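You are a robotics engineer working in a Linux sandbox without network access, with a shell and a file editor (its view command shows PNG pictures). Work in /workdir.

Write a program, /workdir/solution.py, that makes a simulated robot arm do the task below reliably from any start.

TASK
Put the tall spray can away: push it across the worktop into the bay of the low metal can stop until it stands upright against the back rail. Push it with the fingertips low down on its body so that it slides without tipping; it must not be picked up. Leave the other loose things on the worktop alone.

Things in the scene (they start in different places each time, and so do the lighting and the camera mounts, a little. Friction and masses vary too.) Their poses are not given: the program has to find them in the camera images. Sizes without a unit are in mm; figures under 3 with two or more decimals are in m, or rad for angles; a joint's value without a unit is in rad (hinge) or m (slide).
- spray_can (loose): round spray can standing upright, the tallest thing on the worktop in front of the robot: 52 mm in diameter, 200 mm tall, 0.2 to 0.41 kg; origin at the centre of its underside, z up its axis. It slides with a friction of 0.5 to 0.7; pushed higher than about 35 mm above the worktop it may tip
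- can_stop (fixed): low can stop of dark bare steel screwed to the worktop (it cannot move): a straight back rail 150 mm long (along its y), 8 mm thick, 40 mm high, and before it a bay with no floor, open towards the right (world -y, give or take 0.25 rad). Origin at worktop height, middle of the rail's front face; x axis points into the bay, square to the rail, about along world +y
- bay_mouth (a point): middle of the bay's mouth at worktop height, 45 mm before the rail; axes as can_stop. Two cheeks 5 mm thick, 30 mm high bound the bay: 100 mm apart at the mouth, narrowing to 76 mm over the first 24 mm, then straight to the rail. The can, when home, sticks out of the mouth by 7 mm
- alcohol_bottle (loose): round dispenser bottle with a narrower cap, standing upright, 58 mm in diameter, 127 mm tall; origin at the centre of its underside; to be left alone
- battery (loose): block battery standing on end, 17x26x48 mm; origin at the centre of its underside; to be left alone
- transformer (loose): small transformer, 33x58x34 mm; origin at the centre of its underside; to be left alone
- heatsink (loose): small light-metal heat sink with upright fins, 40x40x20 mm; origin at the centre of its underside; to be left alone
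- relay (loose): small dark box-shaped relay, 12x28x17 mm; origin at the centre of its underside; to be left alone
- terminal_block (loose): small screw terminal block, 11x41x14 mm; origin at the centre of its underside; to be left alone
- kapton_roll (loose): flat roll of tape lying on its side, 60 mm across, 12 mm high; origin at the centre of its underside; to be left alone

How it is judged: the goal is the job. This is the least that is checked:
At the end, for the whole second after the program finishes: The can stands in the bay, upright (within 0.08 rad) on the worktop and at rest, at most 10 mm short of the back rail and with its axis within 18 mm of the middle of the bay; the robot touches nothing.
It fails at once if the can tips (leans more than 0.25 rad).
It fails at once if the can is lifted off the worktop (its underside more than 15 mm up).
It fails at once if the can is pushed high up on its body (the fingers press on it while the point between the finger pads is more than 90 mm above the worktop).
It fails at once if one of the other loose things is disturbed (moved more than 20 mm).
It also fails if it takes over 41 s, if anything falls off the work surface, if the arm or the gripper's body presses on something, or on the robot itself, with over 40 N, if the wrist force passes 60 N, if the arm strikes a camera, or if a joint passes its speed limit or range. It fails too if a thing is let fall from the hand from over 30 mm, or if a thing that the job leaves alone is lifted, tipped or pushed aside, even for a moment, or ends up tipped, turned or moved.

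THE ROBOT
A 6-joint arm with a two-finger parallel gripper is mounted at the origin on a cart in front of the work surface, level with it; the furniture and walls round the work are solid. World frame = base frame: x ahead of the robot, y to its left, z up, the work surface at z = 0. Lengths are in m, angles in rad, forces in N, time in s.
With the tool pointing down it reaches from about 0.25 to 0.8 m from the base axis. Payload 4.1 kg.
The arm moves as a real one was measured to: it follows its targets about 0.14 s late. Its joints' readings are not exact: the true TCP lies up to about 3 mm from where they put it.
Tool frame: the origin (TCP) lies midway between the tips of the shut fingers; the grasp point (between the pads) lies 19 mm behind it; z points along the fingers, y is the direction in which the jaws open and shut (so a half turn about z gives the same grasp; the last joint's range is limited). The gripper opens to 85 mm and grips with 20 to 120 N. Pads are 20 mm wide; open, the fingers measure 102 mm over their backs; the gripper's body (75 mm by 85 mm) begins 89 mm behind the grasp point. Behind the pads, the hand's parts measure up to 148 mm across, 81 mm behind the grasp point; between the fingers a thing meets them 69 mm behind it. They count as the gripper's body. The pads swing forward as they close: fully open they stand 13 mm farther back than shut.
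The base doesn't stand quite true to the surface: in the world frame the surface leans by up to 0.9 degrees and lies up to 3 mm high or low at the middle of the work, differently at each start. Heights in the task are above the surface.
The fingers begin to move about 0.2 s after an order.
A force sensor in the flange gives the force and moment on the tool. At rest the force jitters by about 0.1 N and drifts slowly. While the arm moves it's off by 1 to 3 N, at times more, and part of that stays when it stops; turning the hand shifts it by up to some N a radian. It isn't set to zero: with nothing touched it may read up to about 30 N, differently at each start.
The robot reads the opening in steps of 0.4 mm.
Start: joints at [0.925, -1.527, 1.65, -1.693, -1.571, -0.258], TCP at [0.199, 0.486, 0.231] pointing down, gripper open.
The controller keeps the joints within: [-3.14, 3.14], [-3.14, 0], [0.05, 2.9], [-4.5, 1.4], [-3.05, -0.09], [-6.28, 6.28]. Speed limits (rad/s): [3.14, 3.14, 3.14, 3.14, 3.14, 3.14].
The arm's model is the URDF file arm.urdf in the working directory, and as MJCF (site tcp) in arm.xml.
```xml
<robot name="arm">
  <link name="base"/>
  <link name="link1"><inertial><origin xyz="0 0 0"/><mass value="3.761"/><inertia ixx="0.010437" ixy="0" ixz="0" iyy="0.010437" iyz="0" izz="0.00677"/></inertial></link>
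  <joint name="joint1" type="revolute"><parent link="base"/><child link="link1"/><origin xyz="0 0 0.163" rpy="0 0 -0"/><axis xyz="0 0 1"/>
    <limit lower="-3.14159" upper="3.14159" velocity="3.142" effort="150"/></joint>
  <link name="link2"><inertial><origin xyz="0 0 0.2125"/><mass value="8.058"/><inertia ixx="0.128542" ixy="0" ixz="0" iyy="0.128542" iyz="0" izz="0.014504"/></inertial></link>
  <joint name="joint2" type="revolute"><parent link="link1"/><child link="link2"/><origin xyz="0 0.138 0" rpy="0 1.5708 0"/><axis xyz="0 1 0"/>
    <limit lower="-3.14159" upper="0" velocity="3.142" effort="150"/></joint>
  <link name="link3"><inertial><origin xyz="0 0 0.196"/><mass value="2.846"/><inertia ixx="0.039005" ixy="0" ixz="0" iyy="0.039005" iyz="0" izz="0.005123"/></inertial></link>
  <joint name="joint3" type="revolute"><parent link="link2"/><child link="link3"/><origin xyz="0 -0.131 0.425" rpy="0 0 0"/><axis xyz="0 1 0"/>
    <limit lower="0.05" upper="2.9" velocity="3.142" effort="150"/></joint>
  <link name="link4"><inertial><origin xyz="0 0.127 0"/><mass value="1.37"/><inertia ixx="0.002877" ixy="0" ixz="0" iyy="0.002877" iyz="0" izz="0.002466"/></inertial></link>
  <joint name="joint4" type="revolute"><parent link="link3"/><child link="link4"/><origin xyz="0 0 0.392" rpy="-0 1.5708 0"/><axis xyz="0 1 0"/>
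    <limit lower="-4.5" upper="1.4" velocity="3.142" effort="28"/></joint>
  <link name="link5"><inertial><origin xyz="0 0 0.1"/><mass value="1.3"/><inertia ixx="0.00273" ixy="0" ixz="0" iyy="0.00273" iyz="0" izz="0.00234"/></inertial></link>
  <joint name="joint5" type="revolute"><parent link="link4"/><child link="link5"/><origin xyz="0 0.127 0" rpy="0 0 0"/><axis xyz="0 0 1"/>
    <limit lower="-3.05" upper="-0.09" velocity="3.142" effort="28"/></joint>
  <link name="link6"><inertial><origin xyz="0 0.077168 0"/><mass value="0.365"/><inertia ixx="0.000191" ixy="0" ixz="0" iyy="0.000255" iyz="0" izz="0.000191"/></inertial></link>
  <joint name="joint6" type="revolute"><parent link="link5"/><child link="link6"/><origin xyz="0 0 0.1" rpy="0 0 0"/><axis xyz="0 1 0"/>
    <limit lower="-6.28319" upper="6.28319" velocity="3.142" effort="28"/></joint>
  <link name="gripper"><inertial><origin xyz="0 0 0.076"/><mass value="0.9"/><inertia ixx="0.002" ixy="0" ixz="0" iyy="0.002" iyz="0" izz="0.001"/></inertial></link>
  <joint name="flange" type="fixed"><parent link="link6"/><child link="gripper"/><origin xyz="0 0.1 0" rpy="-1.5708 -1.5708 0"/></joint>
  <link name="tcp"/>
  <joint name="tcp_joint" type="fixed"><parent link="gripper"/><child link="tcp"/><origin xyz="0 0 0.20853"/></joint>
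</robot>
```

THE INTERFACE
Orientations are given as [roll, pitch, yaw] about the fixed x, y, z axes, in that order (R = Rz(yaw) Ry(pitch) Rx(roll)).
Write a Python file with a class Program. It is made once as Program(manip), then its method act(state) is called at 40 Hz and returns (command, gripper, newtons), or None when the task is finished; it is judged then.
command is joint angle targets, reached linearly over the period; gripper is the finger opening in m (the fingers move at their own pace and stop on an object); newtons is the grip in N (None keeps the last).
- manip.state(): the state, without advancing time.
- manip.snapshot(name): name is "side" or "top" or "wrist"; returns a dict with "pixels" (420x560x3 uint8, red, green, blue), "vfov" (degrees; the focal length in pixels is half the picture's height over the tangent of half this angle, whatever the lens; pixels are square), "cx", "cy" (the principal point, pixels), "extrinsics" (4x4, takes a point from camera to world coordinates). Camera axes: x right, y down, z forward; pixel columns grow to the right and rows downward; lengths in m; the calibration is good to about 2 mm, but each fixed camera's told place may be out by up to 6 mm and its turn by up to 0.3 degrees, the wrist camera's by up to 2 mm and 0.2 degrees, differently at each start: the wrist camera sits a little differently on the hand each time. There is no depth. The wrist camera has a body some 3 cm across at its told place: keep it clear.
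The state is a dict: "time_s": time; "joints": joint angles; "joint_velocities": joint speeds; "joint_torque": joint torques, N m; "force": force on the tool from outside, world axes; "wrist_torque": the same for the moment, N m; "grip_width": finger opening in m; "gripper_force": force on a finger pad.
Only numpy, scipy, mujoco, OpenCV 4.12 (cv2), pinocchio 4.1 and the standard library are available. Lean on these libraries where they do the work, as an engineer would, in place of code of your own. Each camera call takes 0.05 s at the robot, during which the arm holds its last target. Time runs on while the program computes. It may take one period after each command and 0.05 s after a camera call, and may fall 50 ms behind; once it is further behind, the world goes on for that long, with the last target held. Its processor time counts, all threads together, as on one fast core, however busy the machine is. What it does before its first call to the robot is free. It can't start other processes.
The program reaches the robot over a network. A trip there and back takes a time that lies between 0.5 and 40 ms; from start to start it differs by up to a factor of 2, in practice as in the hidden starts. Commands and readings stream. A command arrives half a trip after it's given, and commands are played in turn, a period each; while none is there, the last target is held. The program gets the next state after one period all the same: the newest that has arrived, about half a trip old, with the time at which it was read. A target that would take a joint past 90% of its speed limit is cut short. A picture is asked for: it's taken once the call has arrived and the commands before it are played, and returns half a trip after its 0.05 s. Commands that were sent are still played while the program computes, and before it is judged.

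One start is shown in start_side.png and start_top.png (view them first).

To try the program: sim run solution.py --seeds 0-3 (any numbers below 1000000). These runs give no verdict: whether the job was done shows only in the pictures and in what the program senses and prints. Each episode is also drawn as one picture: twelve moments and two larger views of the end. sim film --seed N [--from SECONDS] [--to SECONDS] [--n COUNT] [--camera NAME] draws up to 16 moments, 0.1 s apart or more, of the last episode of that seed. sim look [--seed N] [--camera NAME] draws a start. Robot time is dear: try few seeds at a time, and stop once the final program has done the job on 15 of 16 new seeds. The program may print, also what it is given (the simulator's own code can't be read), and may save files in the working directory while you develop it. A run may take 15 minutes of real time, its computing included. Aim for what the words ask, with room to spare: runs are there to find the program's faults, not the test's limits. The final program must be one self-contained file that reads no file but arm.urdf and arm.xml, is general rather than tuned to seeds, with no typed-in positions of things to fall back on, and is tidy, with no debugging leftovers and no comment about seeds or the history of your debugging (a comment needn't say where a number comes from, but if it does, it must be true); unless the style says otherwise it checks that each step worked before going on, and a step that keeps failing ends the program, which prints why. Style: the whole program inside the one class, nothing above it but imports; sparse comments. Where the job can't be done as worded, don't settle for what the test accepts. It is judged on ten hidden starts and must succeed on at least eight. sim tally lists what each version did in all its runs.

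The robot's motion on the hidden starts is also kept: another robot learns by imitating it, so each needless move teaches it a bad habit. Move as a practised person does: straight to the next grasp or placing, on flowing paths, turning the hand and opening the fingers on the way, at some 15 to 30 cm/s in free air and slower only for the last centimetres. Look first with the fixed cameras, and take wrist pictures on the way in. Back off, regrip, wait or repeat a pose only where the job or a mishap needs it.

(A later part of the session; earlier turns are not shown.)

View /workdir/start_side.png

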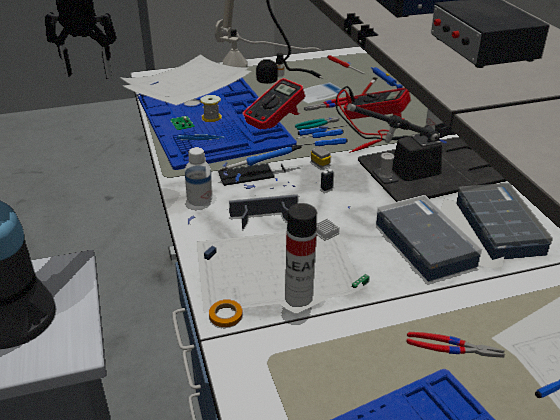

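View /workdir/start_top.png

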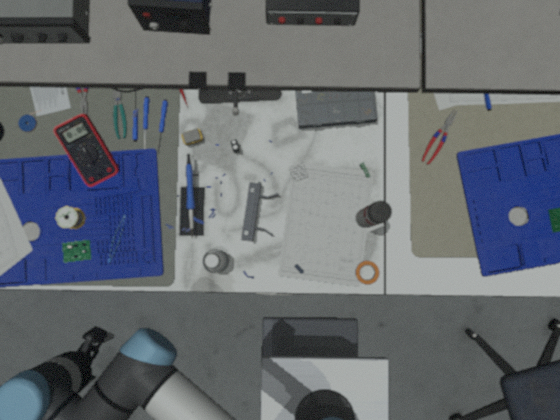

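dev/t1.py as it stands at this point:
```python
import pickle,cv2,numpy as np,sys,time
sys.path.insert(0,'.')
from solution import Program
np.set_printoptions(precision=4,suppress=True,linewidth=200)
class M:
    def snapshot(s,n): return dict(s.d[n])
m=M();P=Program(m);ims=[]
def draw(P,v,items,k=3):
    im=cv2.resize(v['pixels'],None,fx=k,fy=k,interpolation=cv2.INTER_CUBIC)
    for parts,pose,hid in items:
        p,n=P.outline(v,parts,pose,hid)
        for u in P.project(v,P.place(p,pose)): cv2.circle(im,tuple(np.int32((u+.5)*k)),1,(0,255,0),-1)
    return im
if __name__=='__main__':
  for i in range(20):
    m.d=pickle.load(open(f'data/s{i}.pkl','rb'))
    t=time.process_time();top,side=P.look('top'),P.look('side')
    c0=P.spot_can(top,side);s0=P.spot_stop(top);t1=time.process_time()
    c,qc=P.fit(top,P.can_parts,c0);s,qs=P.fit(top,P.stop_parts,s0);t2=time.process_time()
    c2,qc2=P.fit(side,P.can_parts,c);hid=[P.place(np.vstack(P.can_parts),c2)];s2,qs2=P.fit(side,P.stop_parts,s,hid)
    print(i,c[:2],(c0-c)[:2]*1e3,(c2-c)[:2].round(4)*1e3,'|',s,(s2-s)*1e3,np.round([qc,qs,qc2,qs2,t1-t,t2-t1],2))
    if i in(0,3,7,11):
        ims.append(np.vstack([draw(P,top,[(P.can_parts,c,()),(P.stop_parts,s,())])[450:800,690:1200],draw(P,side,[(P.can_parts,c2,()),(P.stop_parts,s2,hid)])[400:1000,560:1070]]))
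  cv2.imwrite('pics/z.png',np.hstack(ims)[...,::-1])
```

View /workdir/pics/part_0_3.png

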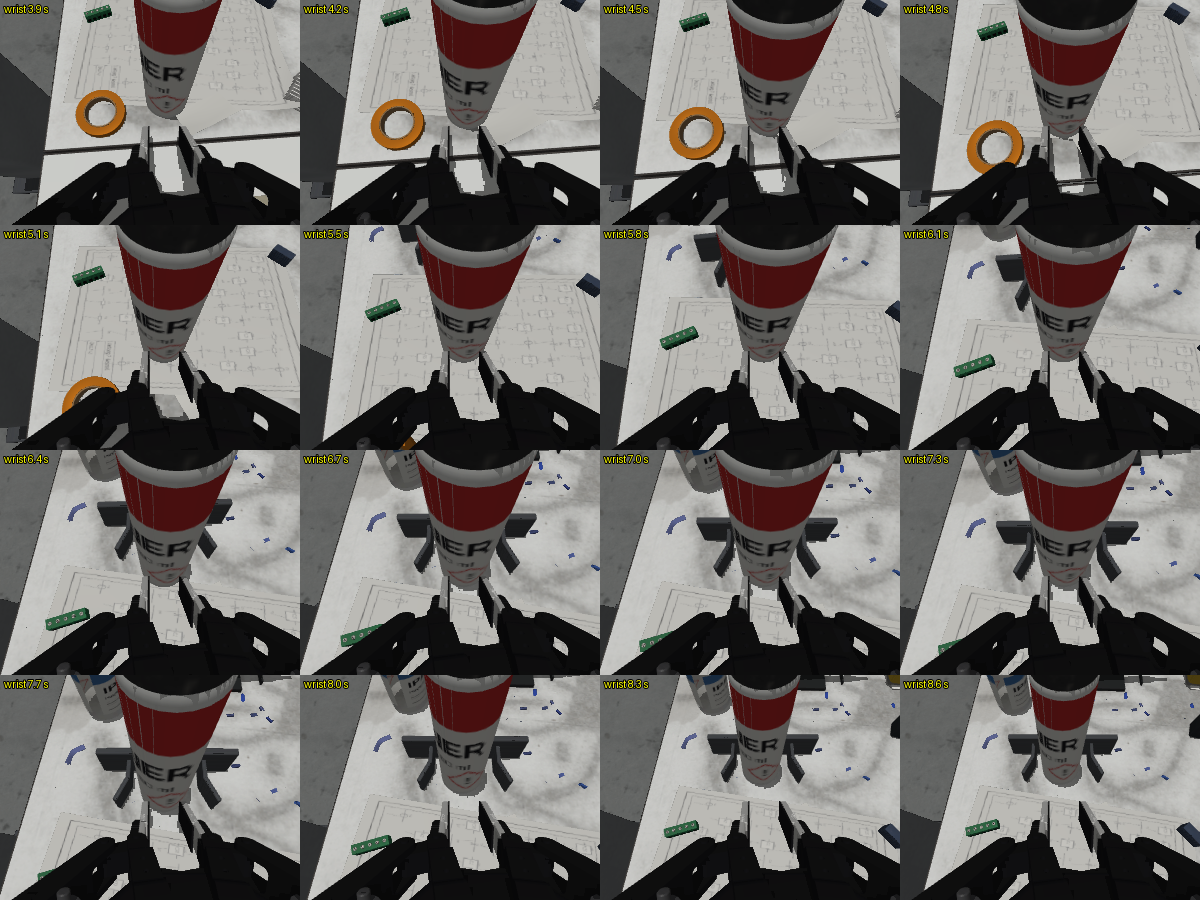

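```bash
cd /workdir; cat > dev/t7.py <<'E'
import sys;sys.path.insert(0,'dev')
from t1 import *
from scipy.spatial.transform import Rotation
log,pics=pickle.load(open('data/b/run_1799223381737.pkl','rb'))
n,i,v=pics[2];print('cam',v['extrinsics'][:3,3])
Mo=np.array([[0.0009,-0.9733,-0.2296,0.0686],[1,.0011,-.0008,-.0149],[.001,-.2296,.9733,-.189],[0,0,0,1]])
def cam(h):
    T=np.eye(4);T[:3,:3]=Rotation.from_euler("ZYX",[h[3],-h[4],np.pi]).as_matrix();T[:3,3]=h[:3];return T@Mo
for k in range(7): print(k,cam(log[i-1-k][1])[:3,3])
for i in range(20):
    m.d=pickle.load(open(f'data/s{i}.pkl','rb'));P.survey();w=P.look('wrist')
    P.q=m.d['state']['joints'].copy();P.hand=P.hand_at(P.q)
    A=P.timed(P.approach_path(P.push_path()[0][0]),P.V_FREE,0,P.V_TOUCH,.6);o=[]
    for z in(.225,.205,.19,.175):
        k=np.flatnonzero(A[:,2]>z)[-1]-1-3;w['extrinsics']=cam(A[k])
        s=P.project(w,P.place(np.vstack(P.stop_parts),P.stop))[:,1];c=P.project(w,P.solid(P.can))[:,1]
        o.append(np.int32([s.min(),s.max(),c.min(),c.max()]))
    print(i,round(P.offset()[0],3),*o)
E
python dev/t7.py
```

```text
cam [ 0.4277 -0.1878  0.4411]
0 [ 0.4332 -0.2163  0.4269]
1 [ 0.4323 -0.2122  0.4305]
2 [ 0.4314 -0.2076  0.4338]
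3 [ 0.4304 -0.2023  0.4368]
4 [ 0.4292 -0.1965  0.4394]
5 [ 0.4279 -0.19    0.4418]
6 [ 0.4265 -0.183   0.4438]
0 0.296 [  8  76 160 277] [ -5  63 131 262] [-13  55 117 256] [-23  47 101 249]
1 0.18 [ 66 145 157 277] [ 50 131 128 262] [ 42 124 113 256] [ 32 116  97 249]
2 0.246 [ 48 105 159 278] [ 33  91 130 263] [ 25  83 115 256] [ 16  75  99 250]
3 0.209 [ 53 127 156 277] [ 38 113 127 262] [ 29 105 112 256] [ 20  97  96 249]
4 0.301 [ 19  73 156 276] [  5  59 128 262] [ -3  52 113 255] [-12  43  97 249]
5 0.272 [ 30  91 158 278] [ 15  77 129 263] [  7  70 114 256] [ -2  61  98 250]
6 0.233 [ 47 114 160 278] [ 32 100 131 263] [ 23  92 116 256] [ 13  84 100 250]
7 0.252 [ 45  99 155 276] [ 30  86 127 262] [ 22  78 112 255] [ 12  70  96 249]
8 0.314 [ 16  66 161 278] [  1  52 132 263] [ -6  45 117 256] [-16  36 101 250]
9 0.193 [ 72 137 153 276] [ 58 123 125 261] [ 49 115 110 255] [ 40 107  94 249]
10 0.277 [ 31  87 156 277] [ 16  73 127 262] [  7  65 113 255] [ -1  57  97 249]
11 0.208 [ 61 128 155 277] [ 45 114 126 262] [ 37 107 112 255] [ 27  99  95 249]
12 0.32 [  5  65 158 279] [ -8  51 129 263] [-17  44 114 257] [-26  35  98 250]
13 0.244 [ 47 105 154 275] [ 33  91 126 261] [ 25  84 112 255] [ 15  76  96 249]
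14 0.212 [ 60 126 157 277] [ 44 112 128 262] [ 36 104 113 256] [ 26  96  97 249]
15 0.248 [ 45 103 158 276] [ 31  89 129 262] [ 22  81 115 255] [ 13  73  99 249]
16 0.305 [ 16  72 156 278] [  1  58 127 263] [ -6  51 112 256] [-16  42  96 250]
17 0.319 [  2  66 162 278] [-11  52 133 263] [-20  44 118 256] [-30  36 102 250]
18 0.254 [ 23  98 159 278] [  8  84 130 263] [  0  76 115 256] [-10  68  99 250]
19 0.267 [ 30  94 161 278] [ 15  80 132 263] [  7  73 117 256] [ -1  64 101 250]
```

```bash
cd /workdir; cat > solution.py <<'E'
import cv2
import mujoco
import numpy as np
from scipy.interpolate import BSpline
from scipy.ndimage import gaussian_filter1d, map_coordinates
from scipy.optimize import least_squares
from scipy.spatial.transform import Rotation


class Program:
    """Pushes the can home, cradled low down between two half-open fingertips.

    A thing's pose is (x, y, z, yaw, lean in x, lean in y); the hand's is (x, y, z, heading, tilt).
    """

    DT = 0.025
    CAN_R, CAN_H = 0.026, 0.200
    OPENING = 0.030
    TILT = np.radians(35)  # keeps the hand's body and camera clear of the tall can
    CRADLE = 0.0285  # from the TCP forward to the axis of the cradled can
    Z_END, SINK = 0.016, 0.014
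    STANDOFF, OVERRUN = 0.012, 0.015
    V_FREE, V_PUSH, V_TOUCH, V_SEAT = 0.28, 0.13, 0.035, 0.015
    SEAT_FORCE, BUMP_FORCE = 4.0, 20.0
    MATCH = 0.5
    ATTEMPTS, LAST_START_S = 3, 26
    # Where the hand hides the wrist picture: left, right and top, in focal lengths from the centre.
    HAND_IN_VIEW = ((-0.10, 0.01, 0.055), (0.14, 0.32, 0.055), (-1, 1, 0.22))

    class Failure(Exception):
        pass

    def __init__(self, manip):
        cv2.setNumThreads(1)
        self.manip = manip
        self.model = mujoco.MjModel.from_xml_path("arm.xml")
        self.data = mujoco.MjData(self.model)
        self.can_parts, self.stop_parts = self.shapes()
        self.state = self.q = self.hand = self.can = self.stop = None
        self.steps = self.job()

    def act(self, state):
        self.state = state
        try:
            next(self.steps)
        except StopIteration:
            return None
        except self.Failure as why:
            print("Giving up:", why)
            return None
        return self.q.copy(), self.OPENING, 40.0

    # The job

    def job(self):
        self.q = np.array(self.state["joints"], float)
        start = self.hand = self.hand_at(self.q)
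        seen = False
        for attempt in range(self.ATTEMPTS):
            if self.state["time_s"] > self.LAST_START_S:
                break
            if seen:
                yield from self.close_in()
            else:
                if attempt:
                    yield from self.clear_view(start)
                self.survey()
                yield from self.approach()
            yield from self.push()
            yield from self.withdraw()
            seen = (yield from self.refine("wrist")) or (yield from self.refine("top"))
            short, aside = self.offset()
            if seen and np.hypot(*self.can[4:]) > 0.08:
                raise self.Failure("the can is leaning")
            if seen and abs(short) < 0.005 and abs(aside) < 0.015:
                print(f"The can is home: {short * 1000:.1f} mm from the rail, {aside * 1000:.1f} mm off the middle.")
                return
            print(f"The can is {short * 1000:.0f} mm short." if seen else "The can is not where it was pushed to.")
        raise self.Failure("the can could not be seated against the rail")

    def offset(self):
        """How far the can stands short of the rail, and to the left of the bay's middle."""
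        away = self.stop[:2] - self.can[:2]
        return away @ self.ahead(self.stop[3]) - self.CAN_R, away @ self.ahead(self.stop[3] - np.pi / 2)

    def approach(self):
        """Goes behind the can, correcting the way down by one wrist picture of can and stop."""
        goal = self.push_path()[0][0]
        moves = self.timed(self.approach_path(goal), self.V_FREE, 0, self.V_TOUCH, 0.6)
        done = np.flatnonzero(moves[:, 2] > self.CAN_H + 0.015)[-1]
        yield from self.follow(moves[:done])
        for _ in self.refine("wrist"):
            yield from self.follow(moves[done:done + 1])
            done += 1
        share = self.ease(np.linspace(0, 1.5, len(moves) - done))
        yield from self.follow(moves[done:] + np.outer(share, self.push_path()[0][0] - goal))

    def close_in(self):
        goal = self.push_path()[0][0]
        path = self.curve([self.hand, self.behind(goal, 0.015), goal])
        yield from self.follow(self.timed(path, self.V_PUSH, 0, self.V_TOUCH, 0.5))

    def push(self):
        """Pushes until the force tells of the rail or of a snag, or the path runs out."""
        path, limit = self.push_path()
        forces = []
        for hand in self.timed(path, limit, self.V_TOUCH, self.V_SEAT, 0.25):
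            forces.append(np.array(self.state["force"]))
            change = np.mean(forces[-2:], axis=0) - np.median(forces[-40:], axis=0)
            near = np.linalg.norm(hand[:2] - path[-1, :2]) < 2 * self.OVERRUN
            seated = near and -change[:2] @ self.ahead(hand[3]) > self.SEAT_FORCE
            if seated or np.linalg.norm(forces[-1] - forces[0]) > self.BUMP_FORCE:
                break
            self.command(hand)
            yield
        self.can[:2] = self.hand_at(self.state["joints"])[:2] + self.CRADLE * self.ahead(self.hand[3])

    def withdraw(self):
        """Leaves the can level at first, so as not to lift its heel."""
        path = self.curve([self.hand, self.behind(self.hand, 0.025), self.behind(self.hand, 0.055, 0.045)])
        for hand in self.timed(path, self.V_FREE, self.V_TOUCH, 0, 0.5):
            self.command(hand)
            yield
        yield from self.follow([self.hand] * 4)

    def clear_view(self, start):
        above = self.behind(self.hand, 0, self.CAN_H + 0.07 - self.hand[2])
        rise = self.curve([self.hand, above], 8)
        path = self.curve([*rise, *self.curve([above, start], 12)[1:]])
        yield from self.follow(self.timed(path, self.V_FREE, 0, 0, 0.6))
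        yield from self.follow([self.hand] * 4)

    # Paths

    def approach_path(self, goal):
        """Over the top of the can and down behind it."""
        start, above = self.hand, self.CAN_H + 0.05
        toward = start[:2] - self.can[:2]
        near = self.can[:2] + 0.10 * toward / np.linalg.norm(toward)
        descent = [self.behind(goal, back, z - goal[2])[:3]
                   for back, z in ((0.055, above + 0.015), (0.045, 0.11), (0.02, goal[2]), (0, goal[2]))]
        points = self.curve([start[:3], np.r_[(start[:2] + near) / 2, above], np.r_[near, above], *descent])
        s = self.distances(points)
        return np.c_[points, start[3:] + np.outer(self.ease(s / (s[-1] - 0.2)), goal[3:] - start[3:])]

    def push_path(self):
        """Hand poses and speed limits from just behind the can to just past its seat, along the bay at the end."""
        can, axis = self.can[:2], self.ahead(self.stop[3])
        short, aside = self.offset()
        home = self.stop[:2] - self.CAN_R * axis
        if short < 2 * self.CAN_R:
            home = can + max(short, 0.002) * axis
            home += (np.clip(aside, -0.01, 0.01) - aside) * self.ahead(self.stop[3] + np.pi / 2)
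        lead = 0.3 * np.linalg.norm(home - can) * axis
        track = self.curve([can, (2 * can + home - 0.3 * lead) / 3, home - lead, home - 0.3 * lead, home])
        tangent = np.gradient(track, axis=0)
        heading = np.pad(np.arctan2(tangent[:, 1], tangent[:, 0]), 20, mode="edge")
        before = np.outer(np.linspace(-self.STANDOFF, 0, 21)[:-1], self.ahead(heading[0]))
        beyond = np.outer(np.linspace(0, self.OVERRUN, 21)[1:], axis)
        track = np.vstack([can + before, track, home + beyond])
        s = self.distances(track)
        # Sinking a little on the way keeps the pads from lifting the can's heel where the worktop falls away.
        z = self.Z_END + self.SINK * (s[-1] - s)
        path = np.c_[track - self.CRADLE * self.ahead(heading).T, z, heading, np.full_like(s, self.TILT)]
        limit = np.where(s < self.STANDOFF + 0.006, self.V_TOUCH, self.V_PUSH)
        return path, np.where(s > s[-1] - self.OVERRUN - 0.010, self.V_SEAT, limit)

    def timed(self, path, limit, first, last, accel):
        """Samples a path once a period, within the speed limit, from the first speed to the last."""
        s = self.distances(path)
        lengths = np.diff(s)
        directions = np.diff(path[:, :3], axis=0) / lengths[:, None]
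        bend = np.linalg.norm(np.diff(directions, axis=0), axis=1) / lengths[1:]
        caps = np.minimum(limit, np.r_[first, np.sqrt(1.5 * accel / (bend + 1e-6)), last])
        speed = np.sqrt(np.min(caps ** 2 + 2 * accel * np.abs(s[:, None] - s), axis=1))
        t = np.r_[0, np.cumsum(2 * lengths / (speed[1:] + speed[:-1]))]
        ticks = np.linspace(0, t[-1], int(np.ceil(t[-1] / self.DT)) + 1)[1:]
        return np.column_stack([np.interp(ticks, t, column) for column in path.T])

    def behind(self, hand, back, up=0.0):
        return hand + np.r_[-back * self.ahead(hand[3]), up, 0, 0]

    @staticmethod
    def curve(controls, count=300):
        degree = min(3, len(controls) - 1)
        knots = np.r_[[0] * degree, np.linspace(0, 1, len(controls) - degree + 1), [1] * degree]
        return BSpline(knots, np.array(controls), degree)(np.linspace(0, 1, count))

    @staticmethod
    def distances(path):
        return np.r_[0, np.linalg.norm(np.diff(path[:, :3], axis=0), axis=1).cumsum()]

    @staticmethod
    def ease(share):
        share = np.clip(share, 0, 1)
        return share * share * (3 - 2 * share)

    @staticmethod
    def ahead(heading):
        return np.array([np.cos(heading), np.sin(heading)])

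    # The arm

    def follow(self, moves):
        unloaded = np.array(self.state["force"])
        for hand in moves:
            if np.linalg.norm(self.state["force"] - unloaded) > self.BUMP_FORCE:
                raise self.Failure("the hand met something on its way")
            self.command(hand)
            yield

    def command(self, hand):
        goal = Rotation.from_euler("ZYX", [hand[3], -hand[4], np.pi])
        q, jacobian = self.q.copy(), np.zeros((6, 6))
        for _ in range(3):
            position, turn = self.tool_frame(q)
            error = np.r_[hand[:3] - position, (goal * Rotation.from_matrix(turn.T)).as_rotvec()]
            mujoco.mj_comPos(self.model, self.data)
            mujoco.mj_jacSite(self.model, self.data, jacobian[:3], jacobian[3:], 0)
            q += np.linalg.solve(jacobian, error)
        low, high = self.model.jnt_range.T
        if np.abs(q - self.q).max() > 2.5 * self.DT or np.any(q < low) or np.any(q > high):
            raise self.Failure("the arm cannot follow the path")
        self.q, self.hand = q, np.array(hand)

    def tool_frame(self, q):
        self.data.qpos[:] = q
        mujoco.mj_kinematics(self.model, self.data)
        return self.data.site_xpos[0].copy(), self.data.site_xmat[0].reshape(3, 3).copy()

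    def hand_at(self, q):
        position, turn = self.tool_frame(q)
        return np.r_[position, np.arctan2(turn[1, 1], turn[0, 1]) + np.pi / 2, np.arcsin(turn[2, 0])]

    # Vision

    def shapes(self):
        """The can and the stop, each as the corners of its convex parts."""
        def prism(outline, low, high):
            return np.array([(x, y, z) for z in (low, high) for x, y in outline])

        ring = self.ahead(np.linspace(0, 2 * np.pi, 32, endpoint=False)).T
        can = [prism(self.CAN_R * ring, 0, 0.158), prism(0.024 * ring, 0.158, self.CAN_H)]
        stop = [prism([(x, y) for x in (0, back) for y in (-0.075, 0.075)], 0, high)
                for back, high in ((0.008, 0.040), (0.030, 0.004))]
        cheek = [(0, 0.038), (-0.021, 0.038), (-0.045, 0.050)]
        for side in (-1, 1):
            for ends in (cheek[:2], cheek[1:]):
                stop.append(prism([(x, side * (y + t)) for x, y in ends for t in (0, 0.005)], 0, 0.030))
        return can, stop

    def survey(self):
        for _ in range(self.ATTEMPTS):
            top, side = self.look("top"), self.look("side")
            self.can, self.stop = self.spot_can(top, side), self.spot_stop(top)
            if self.can is not None and self.stop is not None and self.fit_can(top) and self.fit_stop(top):
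                return
        raise self.Failure("the can and its stop cannot be made out by the fixed cameras")

    def refine(self, camera):
        """Updates the poses from a new picture, one fit a period; returns whether both things were found."""
        view = self.look(camera)
        can_found = self.fit_can(view)
        yield
        stop_found = self.fit_stop(view)
        yield
        return can_found and stop_found

    def look(self, camera):
        view = dict(self.manip.snapshot(camera))
        view["f"] = view["pixels"].shape[0] / 2 / np.tan(np.radians(view["vfov"]) / 2)
        view["grey"] = cv2.cvtColor(view["pixels"], cv2.COLOR_RGB2GRAY).astype(np.float32)
        view["log"] = np.log(view["grey"] + 20)
        view["hidden"] = np.zeros(view["grey"].shape, np.uint8)
        if camera == "wrist":
            for left, right, top in self.HAND_IN_VIEW:
                corners = np.int32(view["f"] * np.array([(left, top), (right, 1)]) + (view["cx"], view["cy"]))
                cv2.rectangle(view["hidden"], *corners.tolist(), 1, cv2.FILLED)
        return view

    def spot_can(self, top, side):
        """Looks for a dark cap at the can's height in both pictures, with a red band under it."""
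        def darkness(view):
            return cv2.blur(np.clip(np.percentile(view["log"][::4, ::4], 90) - view["log"], 0, 1), (15, 15))

        r, g, b = cv2.split(side["pixels"].astype(np.float32))
        red = ((r > 1.5 * g) & (r > 1.5 * b) & (g - b < 0.15 * r) & (r > 40)).astype(np.float32)
        band, grid = self.plan_view(side, cv2.blur(red, (21, 15)), 0.12)
        cap_top, _ = self.plan_view(top, darkness(top), self.CAN_H - 0.01)
        cap_side, _ = self.plan_view(side, darkness(side), self.CAN_H - 0.02)
        _, score, _, (col, row) = cv2.minMaxLoc(cap_top ** 2 * cap_side * band)
        return np.r_[grid[row, col, :2], 0, 0, 0, 0] if score > 0.05 else None

    def spot_stop(self, top):
        plan, grid = self.plan_view(top, top["log"], 0.015)
        cell, origin = grid[0, 1, 0] - grid[0, 0, 0], np.array([48, 29])
        found = []
        for yaw in np.pi / 2 + np.linspace(-0.32, 0.32, 11):
            template = np.ones((49, 97), np.float32)
            for part in self.stop_parts:
                corners = self.place(part, np.array([0, 0, 0, yaw, 0, 0]))[:, :2] / cell + origin
                cv2.fillConvexPoly(template, cv2.convexHull(np.int32(corners * 16)), 0, cv2.LINE_8, 4)
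            match = cv2.matchTemplate(plan, cv2.GaussianBlur(template, (0, 0), 1), cv2.TM_CCOEFF_NORMED)
            _, score, _, (col, row) = cv2.minMaxLoc(match)
            found.append((score, *(grid[row, col, :2] + cell * origin), 0, yaw, 0, 0))
        score, *pose = max(found)
        return np.array(pose) if score > 0.5 else None

    def fit_can(self, view):
        spread = np.array([0.02, 0.02, 0.0015, 0.001, 0.008, 0.008])
        stop = [self.place(part, self.stop) for part in self.stop_parts]
        pose, match = self.fit(view, self.can_parts, self.can * (1, 1, 0, 0, 0, 0), spread, stop)
        if match > self.MATCH:
            self.can = pose
        return match > self.MATCH

    def fit_stop(self, view):
        spread = np.array([0.02, 0.02, 0.0015, 0.2, 0.004, 0.004])
        can = [self.place(part, self.can) for part in self.can_parts]
        pose, match = self.fit(view, self.stop_parts, self.stop * (1, 1, 0, 1, 0, 0), spread, can)
        if match > self.MATCH:
            self.stop = pose
        return match > self.MATCH

    def fit(self, view, parts, guess, spread, others):
        """Fits a thing's silhouette to dark-to-light edges; returns the pose and the share of edges matched."""
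        points, normals = self.silhouette(view, parts, guess, others)
        if len(points) < 30:
            return guess, 0.0
        blurred = cv2.GaussianBlur(view["log"], (0, 0), 1.0)
        steps = np.linspace(-0.018, 0.018, 15)
        shifts = np.array([(x, y, 0) for x in steps for y in steps])
        some = slice(None, None, 1 + len(points) // 100)
        pixels = self.project(view, self.place(points[some], guess) + shifts[:, None])
        contrast = self.sample(blurred, pixels + 2.5 * normals[some]) - self.sample(blurred, pixels - 2.5 * normals[some])
        pose = guess = guess + np.r_[shifts[np.clip(contrast, -0.2, 0.6).sum(axis=1).argmax()], 0, 0, 0]

        def misfit(trial):
            errors = np.sum((self.project(view, self.place(points, trial)) - edges) * normals, axis=1)[strong]
            return np.r_[errors / np.sqrt(np.hypot(1, errors)), (trial - guess) / spread]

        for search in (6.5, 4.5, 2.5):
            points, normals = self.silhouette(view, parts, pose, others)
            pixels = self.project(view, self.place(points, pose))
            offsets = np.arange(-search, search + 0.1, 0.25)
            profile = self.sample(view["grey"], pixels[:, None] + offsets[:, None] * normals[:, None])
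            slope = gaussian_filter1d(profile, 3, order=1, mode="nearest")
            edges = pixels + offsets[slope.argmax(axis=1), None] * normals
            strong = slope.max(axis=1) > 0.8
            if strong.sum() < 20:
                return guess, 0.0
            pose = least_squares(misfit, pose, method="lm", x_scale=spread, ftol=1e-3, max_nfev=30).x
        return pose, np.sum(np.abs(misfit(pose)[:-6]) < 1) / len(points)

    def silhouette(self, view, parts, pose, others):
        """Outline points that are in the clear, in the thing's frame, with their outward normals in the picture."""
        mask = view["hidden"].copy()
        points, normals = [], []
        for part in parts:
            pixels = self.project(view, self.place(part, pose))
            hull = cv2.convexHull(pixels.astype(np.float32), returnPoints=False)[:, 0]
            cv2.fillConvexPoly(mask, np.int32(pixels[hull] * 16), 1, cv2.LINE_8, 4)
            following = np.roll(hull, -1)
            edge = pixels[following] - pixels[hull]
            length = np.linalg.norm(edge, axis=1)
            ends = np.r_[0, length.cumsum()]
            along = np.interp(np.arange(0, ends[-1] - 0.1, 3), ends, np.arange(len(ends)))
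            i, share = along.astype(int), along[:, None] % 1
            points.append(part[hull[i]] * (1 - share) + part[following[i]] * share)
            normals.append(edge[i, ::-1] * (1, -1) / length[i, None])
        for solid in others:
            hull = cv2.convexHull(np.int32(self.project(view, solid)))
            cv2.fillConvexPoly(mask, hull, 1)
            cv2.polylines(mask, [hull], True, 1, 5)
        points, normals = np.vstack(points), np.vstack(normals)
        outside = self.project(view, self.place(points, pose)) + 2.5 * normals
        in_frame = np.all((outside > 4) & (outside < np.array(mask.shape[::-1]) - 5), axis=1)
        keep = in_frame & (self.sample(mask, outside) == 0)
        return points[keep], normals[keep]

    def plan_view(self, view, image, z):
        """The image resampled on a level plane within the arm's reach, and the plane's points."""
        x, y = np.meshgrid(np.arange(0.25, 0.82, 0.002), np.arange(-0.45, 0.45, 0.002))
        grid = np.dstack([x, y, np.full_like(x, z)])
        pixels = self.project(view, grid).astype(np.float32)
        return cv2.remap(image, pixels, None, cv2.INTER_LINEAR, borderMode=cv2.BORDER_REPLICATE), grid

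    @staticmethod
    def project(view, points):
        frame = np.asarray(view["extrinsics"])
        p = (points - frame[:3, 3]) @ frame[:3, :3]
        return view["f"] * p[..., :2] / np.maximum(p[..., 2:], 0.01) + (view["cx"], view["cy"])

    @staticmethod
    def place(points, pose):
        c, s = np.cos(pose[3]), np.sin(pose[3])
        lean = np.array([[1, 0, -pose[4]], [0, 1, -pose[5]], [pose[4], pose[5], 1]])
        return points @ (np.array([[c, s, 0], [-s, c, 0], [0, 0, 1]]) @ lean) + pose[:3]

    @staticmethod
    def sample(image, pixels):
        return map_coordinates(image, [pixels[..., 1], pixels[..., 0]], order=1, mode="nearest")
E
cat > dev/replay.py <<'E'
import pickle,cv2,numpy as np,sys,time
sys.path.insert(0,'.')
from solution import Program
np.set_printoptions(precision=1,suppress=True,linewidth=200)
class M:
    def snapshot(s,n): return dict(s.d[n])
m=M();P=Program(m);f0=P.fit;Q=[]
def fit(*a):
    t=time.process_time();r=f0(*a);Q.append('%.2f(%d)'%(r[1],(time.process_time()-t)*1e3));return r
P.fit=fit
mm=cv2.minMaxLoc;S=[]
def mml(a): r=mm(a);S.append(r[1]);return r
cv2.minMaxLoc=mml
def draw(v):
    im=v['pixels'].copy();im[v['hidden']>0]//=2
    for parts,pose,o,op in((P.can_parts,P.can,P.stop_parts,P.stop),(P.stop_parts,P.stop,P.can_parts,P.can)):
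        for u in P.project(v,P.place(P.silhouette(v,parts,pose,[P.place(x,op) for x in o])[0],pose)): im[int(u[1]+.5),int(u[0]+.5)]=(0,255,0)
    return im[:320,130:450]
ims=[]
for fn in sys.argv[1:]:
    d=pickle.load(open(fn,'rb'));Q.clear();S.clear()
    if isinstance(d,dict):
        m.d=d;P.survey();print(fn,P.can*1e3,P.stop*1e3,*Q,'%.2f %.2f'%(S[0],max(S[1:])));continue
    log,pics=d;m.d={n:v for n,i,v in pics[:2]};P.survey();c,s=P.can.copy(),P.stop.copy();o=[]
    for k,(n,i,v) in enumerate(pics[2:4]):
        if k:
            F=np.array([l[0]['force'] for l in log]);H=np.array([l[1] for l in log]);j=np.argmax(H[:,1]*(H[:,2]<.03))
            P.can[:2]=P.hand_at(log[j][0]['joints'])[:2]+P.CRADLE*P.ahead(H[j,3]);o+=['touch',np.array(P.offset())*1e3]
        m.d={n:v};list(P.refine(n));ims.append(draw(P.look(n)))
        o+=['dcan',(P.can-c)[:2]*1e3,'dstop',(P.stop-s)[:4]*1e3] if k==0 else ['end',np.array(P.offset())*1e3,'lean',P.can[4:]*1e3]
    print(fn[-9:-4],*o,*Q,'%.2f %.2f'%(S[0],max(S[1:])))
if ims:
    while len(ims)%6: ims.append(ims[0]*0)
    cv2.imwrite('pics/r.png',np.vstack([np.hstack(ims[r:r+6]) for r in range(0,len(ims),6)])[...,::-1])
E
python dev/replay.py data/s?.pkl data/s1?.pkl data/b/*
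```

```text
data/s0.pkl [476.9 -88.8   0.   -0.    5.5  -6. ] [ 491.1  244.    -0.  1792.2   -0.4   -0.1] 0.98(17) 1.00(21) 0.77 0.94
data/s1.pkl [525.4 -39.9  -0.1  -0.    9.1   8.3] [ 506.5  177.4    0.2 1318.4   -0.1    0.6] 0.93(17) 0.76(27) 0.90 0.93
data/s2.pkl [460.6 -98.6  -0.2  -0.  -14.    7.1] [ 469.9  174.4   -0.1 1614.8   -0.1    0. ] 0.93(18) 1.00(22) 0.88 0.94
data/s3.pkl [506.  -59.3  -0.2  -0.  -12.8  10.5] [ 485.9  185.5   -0.  1366.2   -0.1   -0.2] 0.98(17) 0.98(20) 0.92 0.86
data/s4.pkl [457.1 -97.9  -0.2  -0.   -5.7   9.3] [ 513.1  225.4   -0.1 1462.6   -0.2   -0.2] 0.91(17) 1.00(22) 0.87 0.95
data/s5.pkl [495.9 -97.5  -0.2  -0.  -10.3   9.9] [ 516.7  202.8   -0.  1353.7   -0.2   -0. ] 0.93(17) 0.97(23) 0.80 0.96
data/s6.pkl [535.4 -75.5   0.   -0.   -6.5  -5.8] [ 497.3  186.1    0.1 1509.9   -0.    -0. ] 0.93(16) 0.99(20) 0.47 0.95
data/s7.pkl [481.9 -45.   -0.2   0.   -2.1  10.7] [ 504.2  232.5    0.  1435.9   -0.1   -0.1] 0.98(15) 1.00(20) 0.84 0.96
data/s8.pkl [ 523.8 -101.3   -0.1   -0.    -4.7   -0.3] [ 484.5  236.8    0.1 1711.2   -0.3    0. ] 0.98(14) 0.99(17) 0.71 0.90
data/s9.pkl [520.7 -35.   -0.2  -0.   -0.4  17.6] [ 523.4  186.1   -0.  1706.7    0.2   -0.2] 0.93(13) 0.98(17) 0.69 0.94
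data/s10.pkl [ 497.2 -122.6   -0.2    0.     7.4   10. ] [ 523.1  180.2   -0.  1396.2   -0.1    0. ] 0.98(16) 1.00(20) 0.57 0.94
data/s11.pkl [456.6 -39.1  -0.3   0.  -11.9  12.8] [ 464.3  199.    -0.1 1336.2   -0.2    0.1] 0.93(16) 0.99(21) 0.72 0.86
data/s12.pkl [ 480.4 -110.    -0.3    0.   -12.6   12.2] [ 480.7  240.9   -0.2 1407.4   -0.1   -0.2] 0.98(17) 1.00(21) 0.90 0.93
data/s13.pkl [464.2 -33.8  -0.2  -0.   -2.6  15.8] [ 521.2  231.3    0.1 1450.7    0.     0. ] 1.00(15) 1.00(22) 0.52 0.95
data/s14.pkl [511.9 -47.4  -0.2  -0.   -5.9   7.6] [ 477.9  192.2    0.  1525.2    0.5    0.3] 0.95(16) 0.97(21) 0.81 0.93
data/s15.pkl [467.1 -95.9   0.    0.    5.9  -1.2] [ 508.7  176.5    0.2 1508.1    0.4   -0. ] 0.93(15) 0.96(21) 0.52 0.94
data/s16.pkl [ 502.5 -142.5   -0.3   -0.    -0.4   17.3] [ 495.2  190.5    0.  1493.5   -0.1    0.1] 0.98(14) 1.00(21) 0.78 0.95
data/s17.pkl [ 499.2 -123.     0.1    0.    -9.9   -9.2] [ 505.6  229.6   -0.  1342.5   -0.2   -0.2] 0.98(16) 0.99(20) 0.47 0.96
data/s18.pkl [534.9 -73.1  -0.1   0.   -5.5  -0.4] [ 491.9  222.6    0.  1361.1    0.1   -0.4] 0.98(16) 0.99(20) 0.89 0.94
data/s19.pkl [484.9 -56.1  -0.1  -0.    0.3  -3.3] [ 493.9  241.9   -0.2 1356.4    0.1   -0.1] 0.91(13) 1.00(16) 0.82 0.94
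81737 dcan [2.6 4.6] dstop [-1.4  3.4 -2.2 22.7] touch [-1.9 -0. ] end [0.8 2.5] lean [-31.3  -5.9] 0.93(16) 1.00(21) 0.96(22) 0.99(24) 0.74(21) 0.92(22) 0.88 0.94
82681 dcan [9.8 0.5] dstop [ 4.1  1.8 -0.7 15.5] touch [ 1.9 -0.1] end [1.1 3.2] lean [-13.8  -3.6] 0.93(10) 0.97(17) 0.97(15) 0.97(17) 0.89(17) 0.98(22) 0.80 0.96
```

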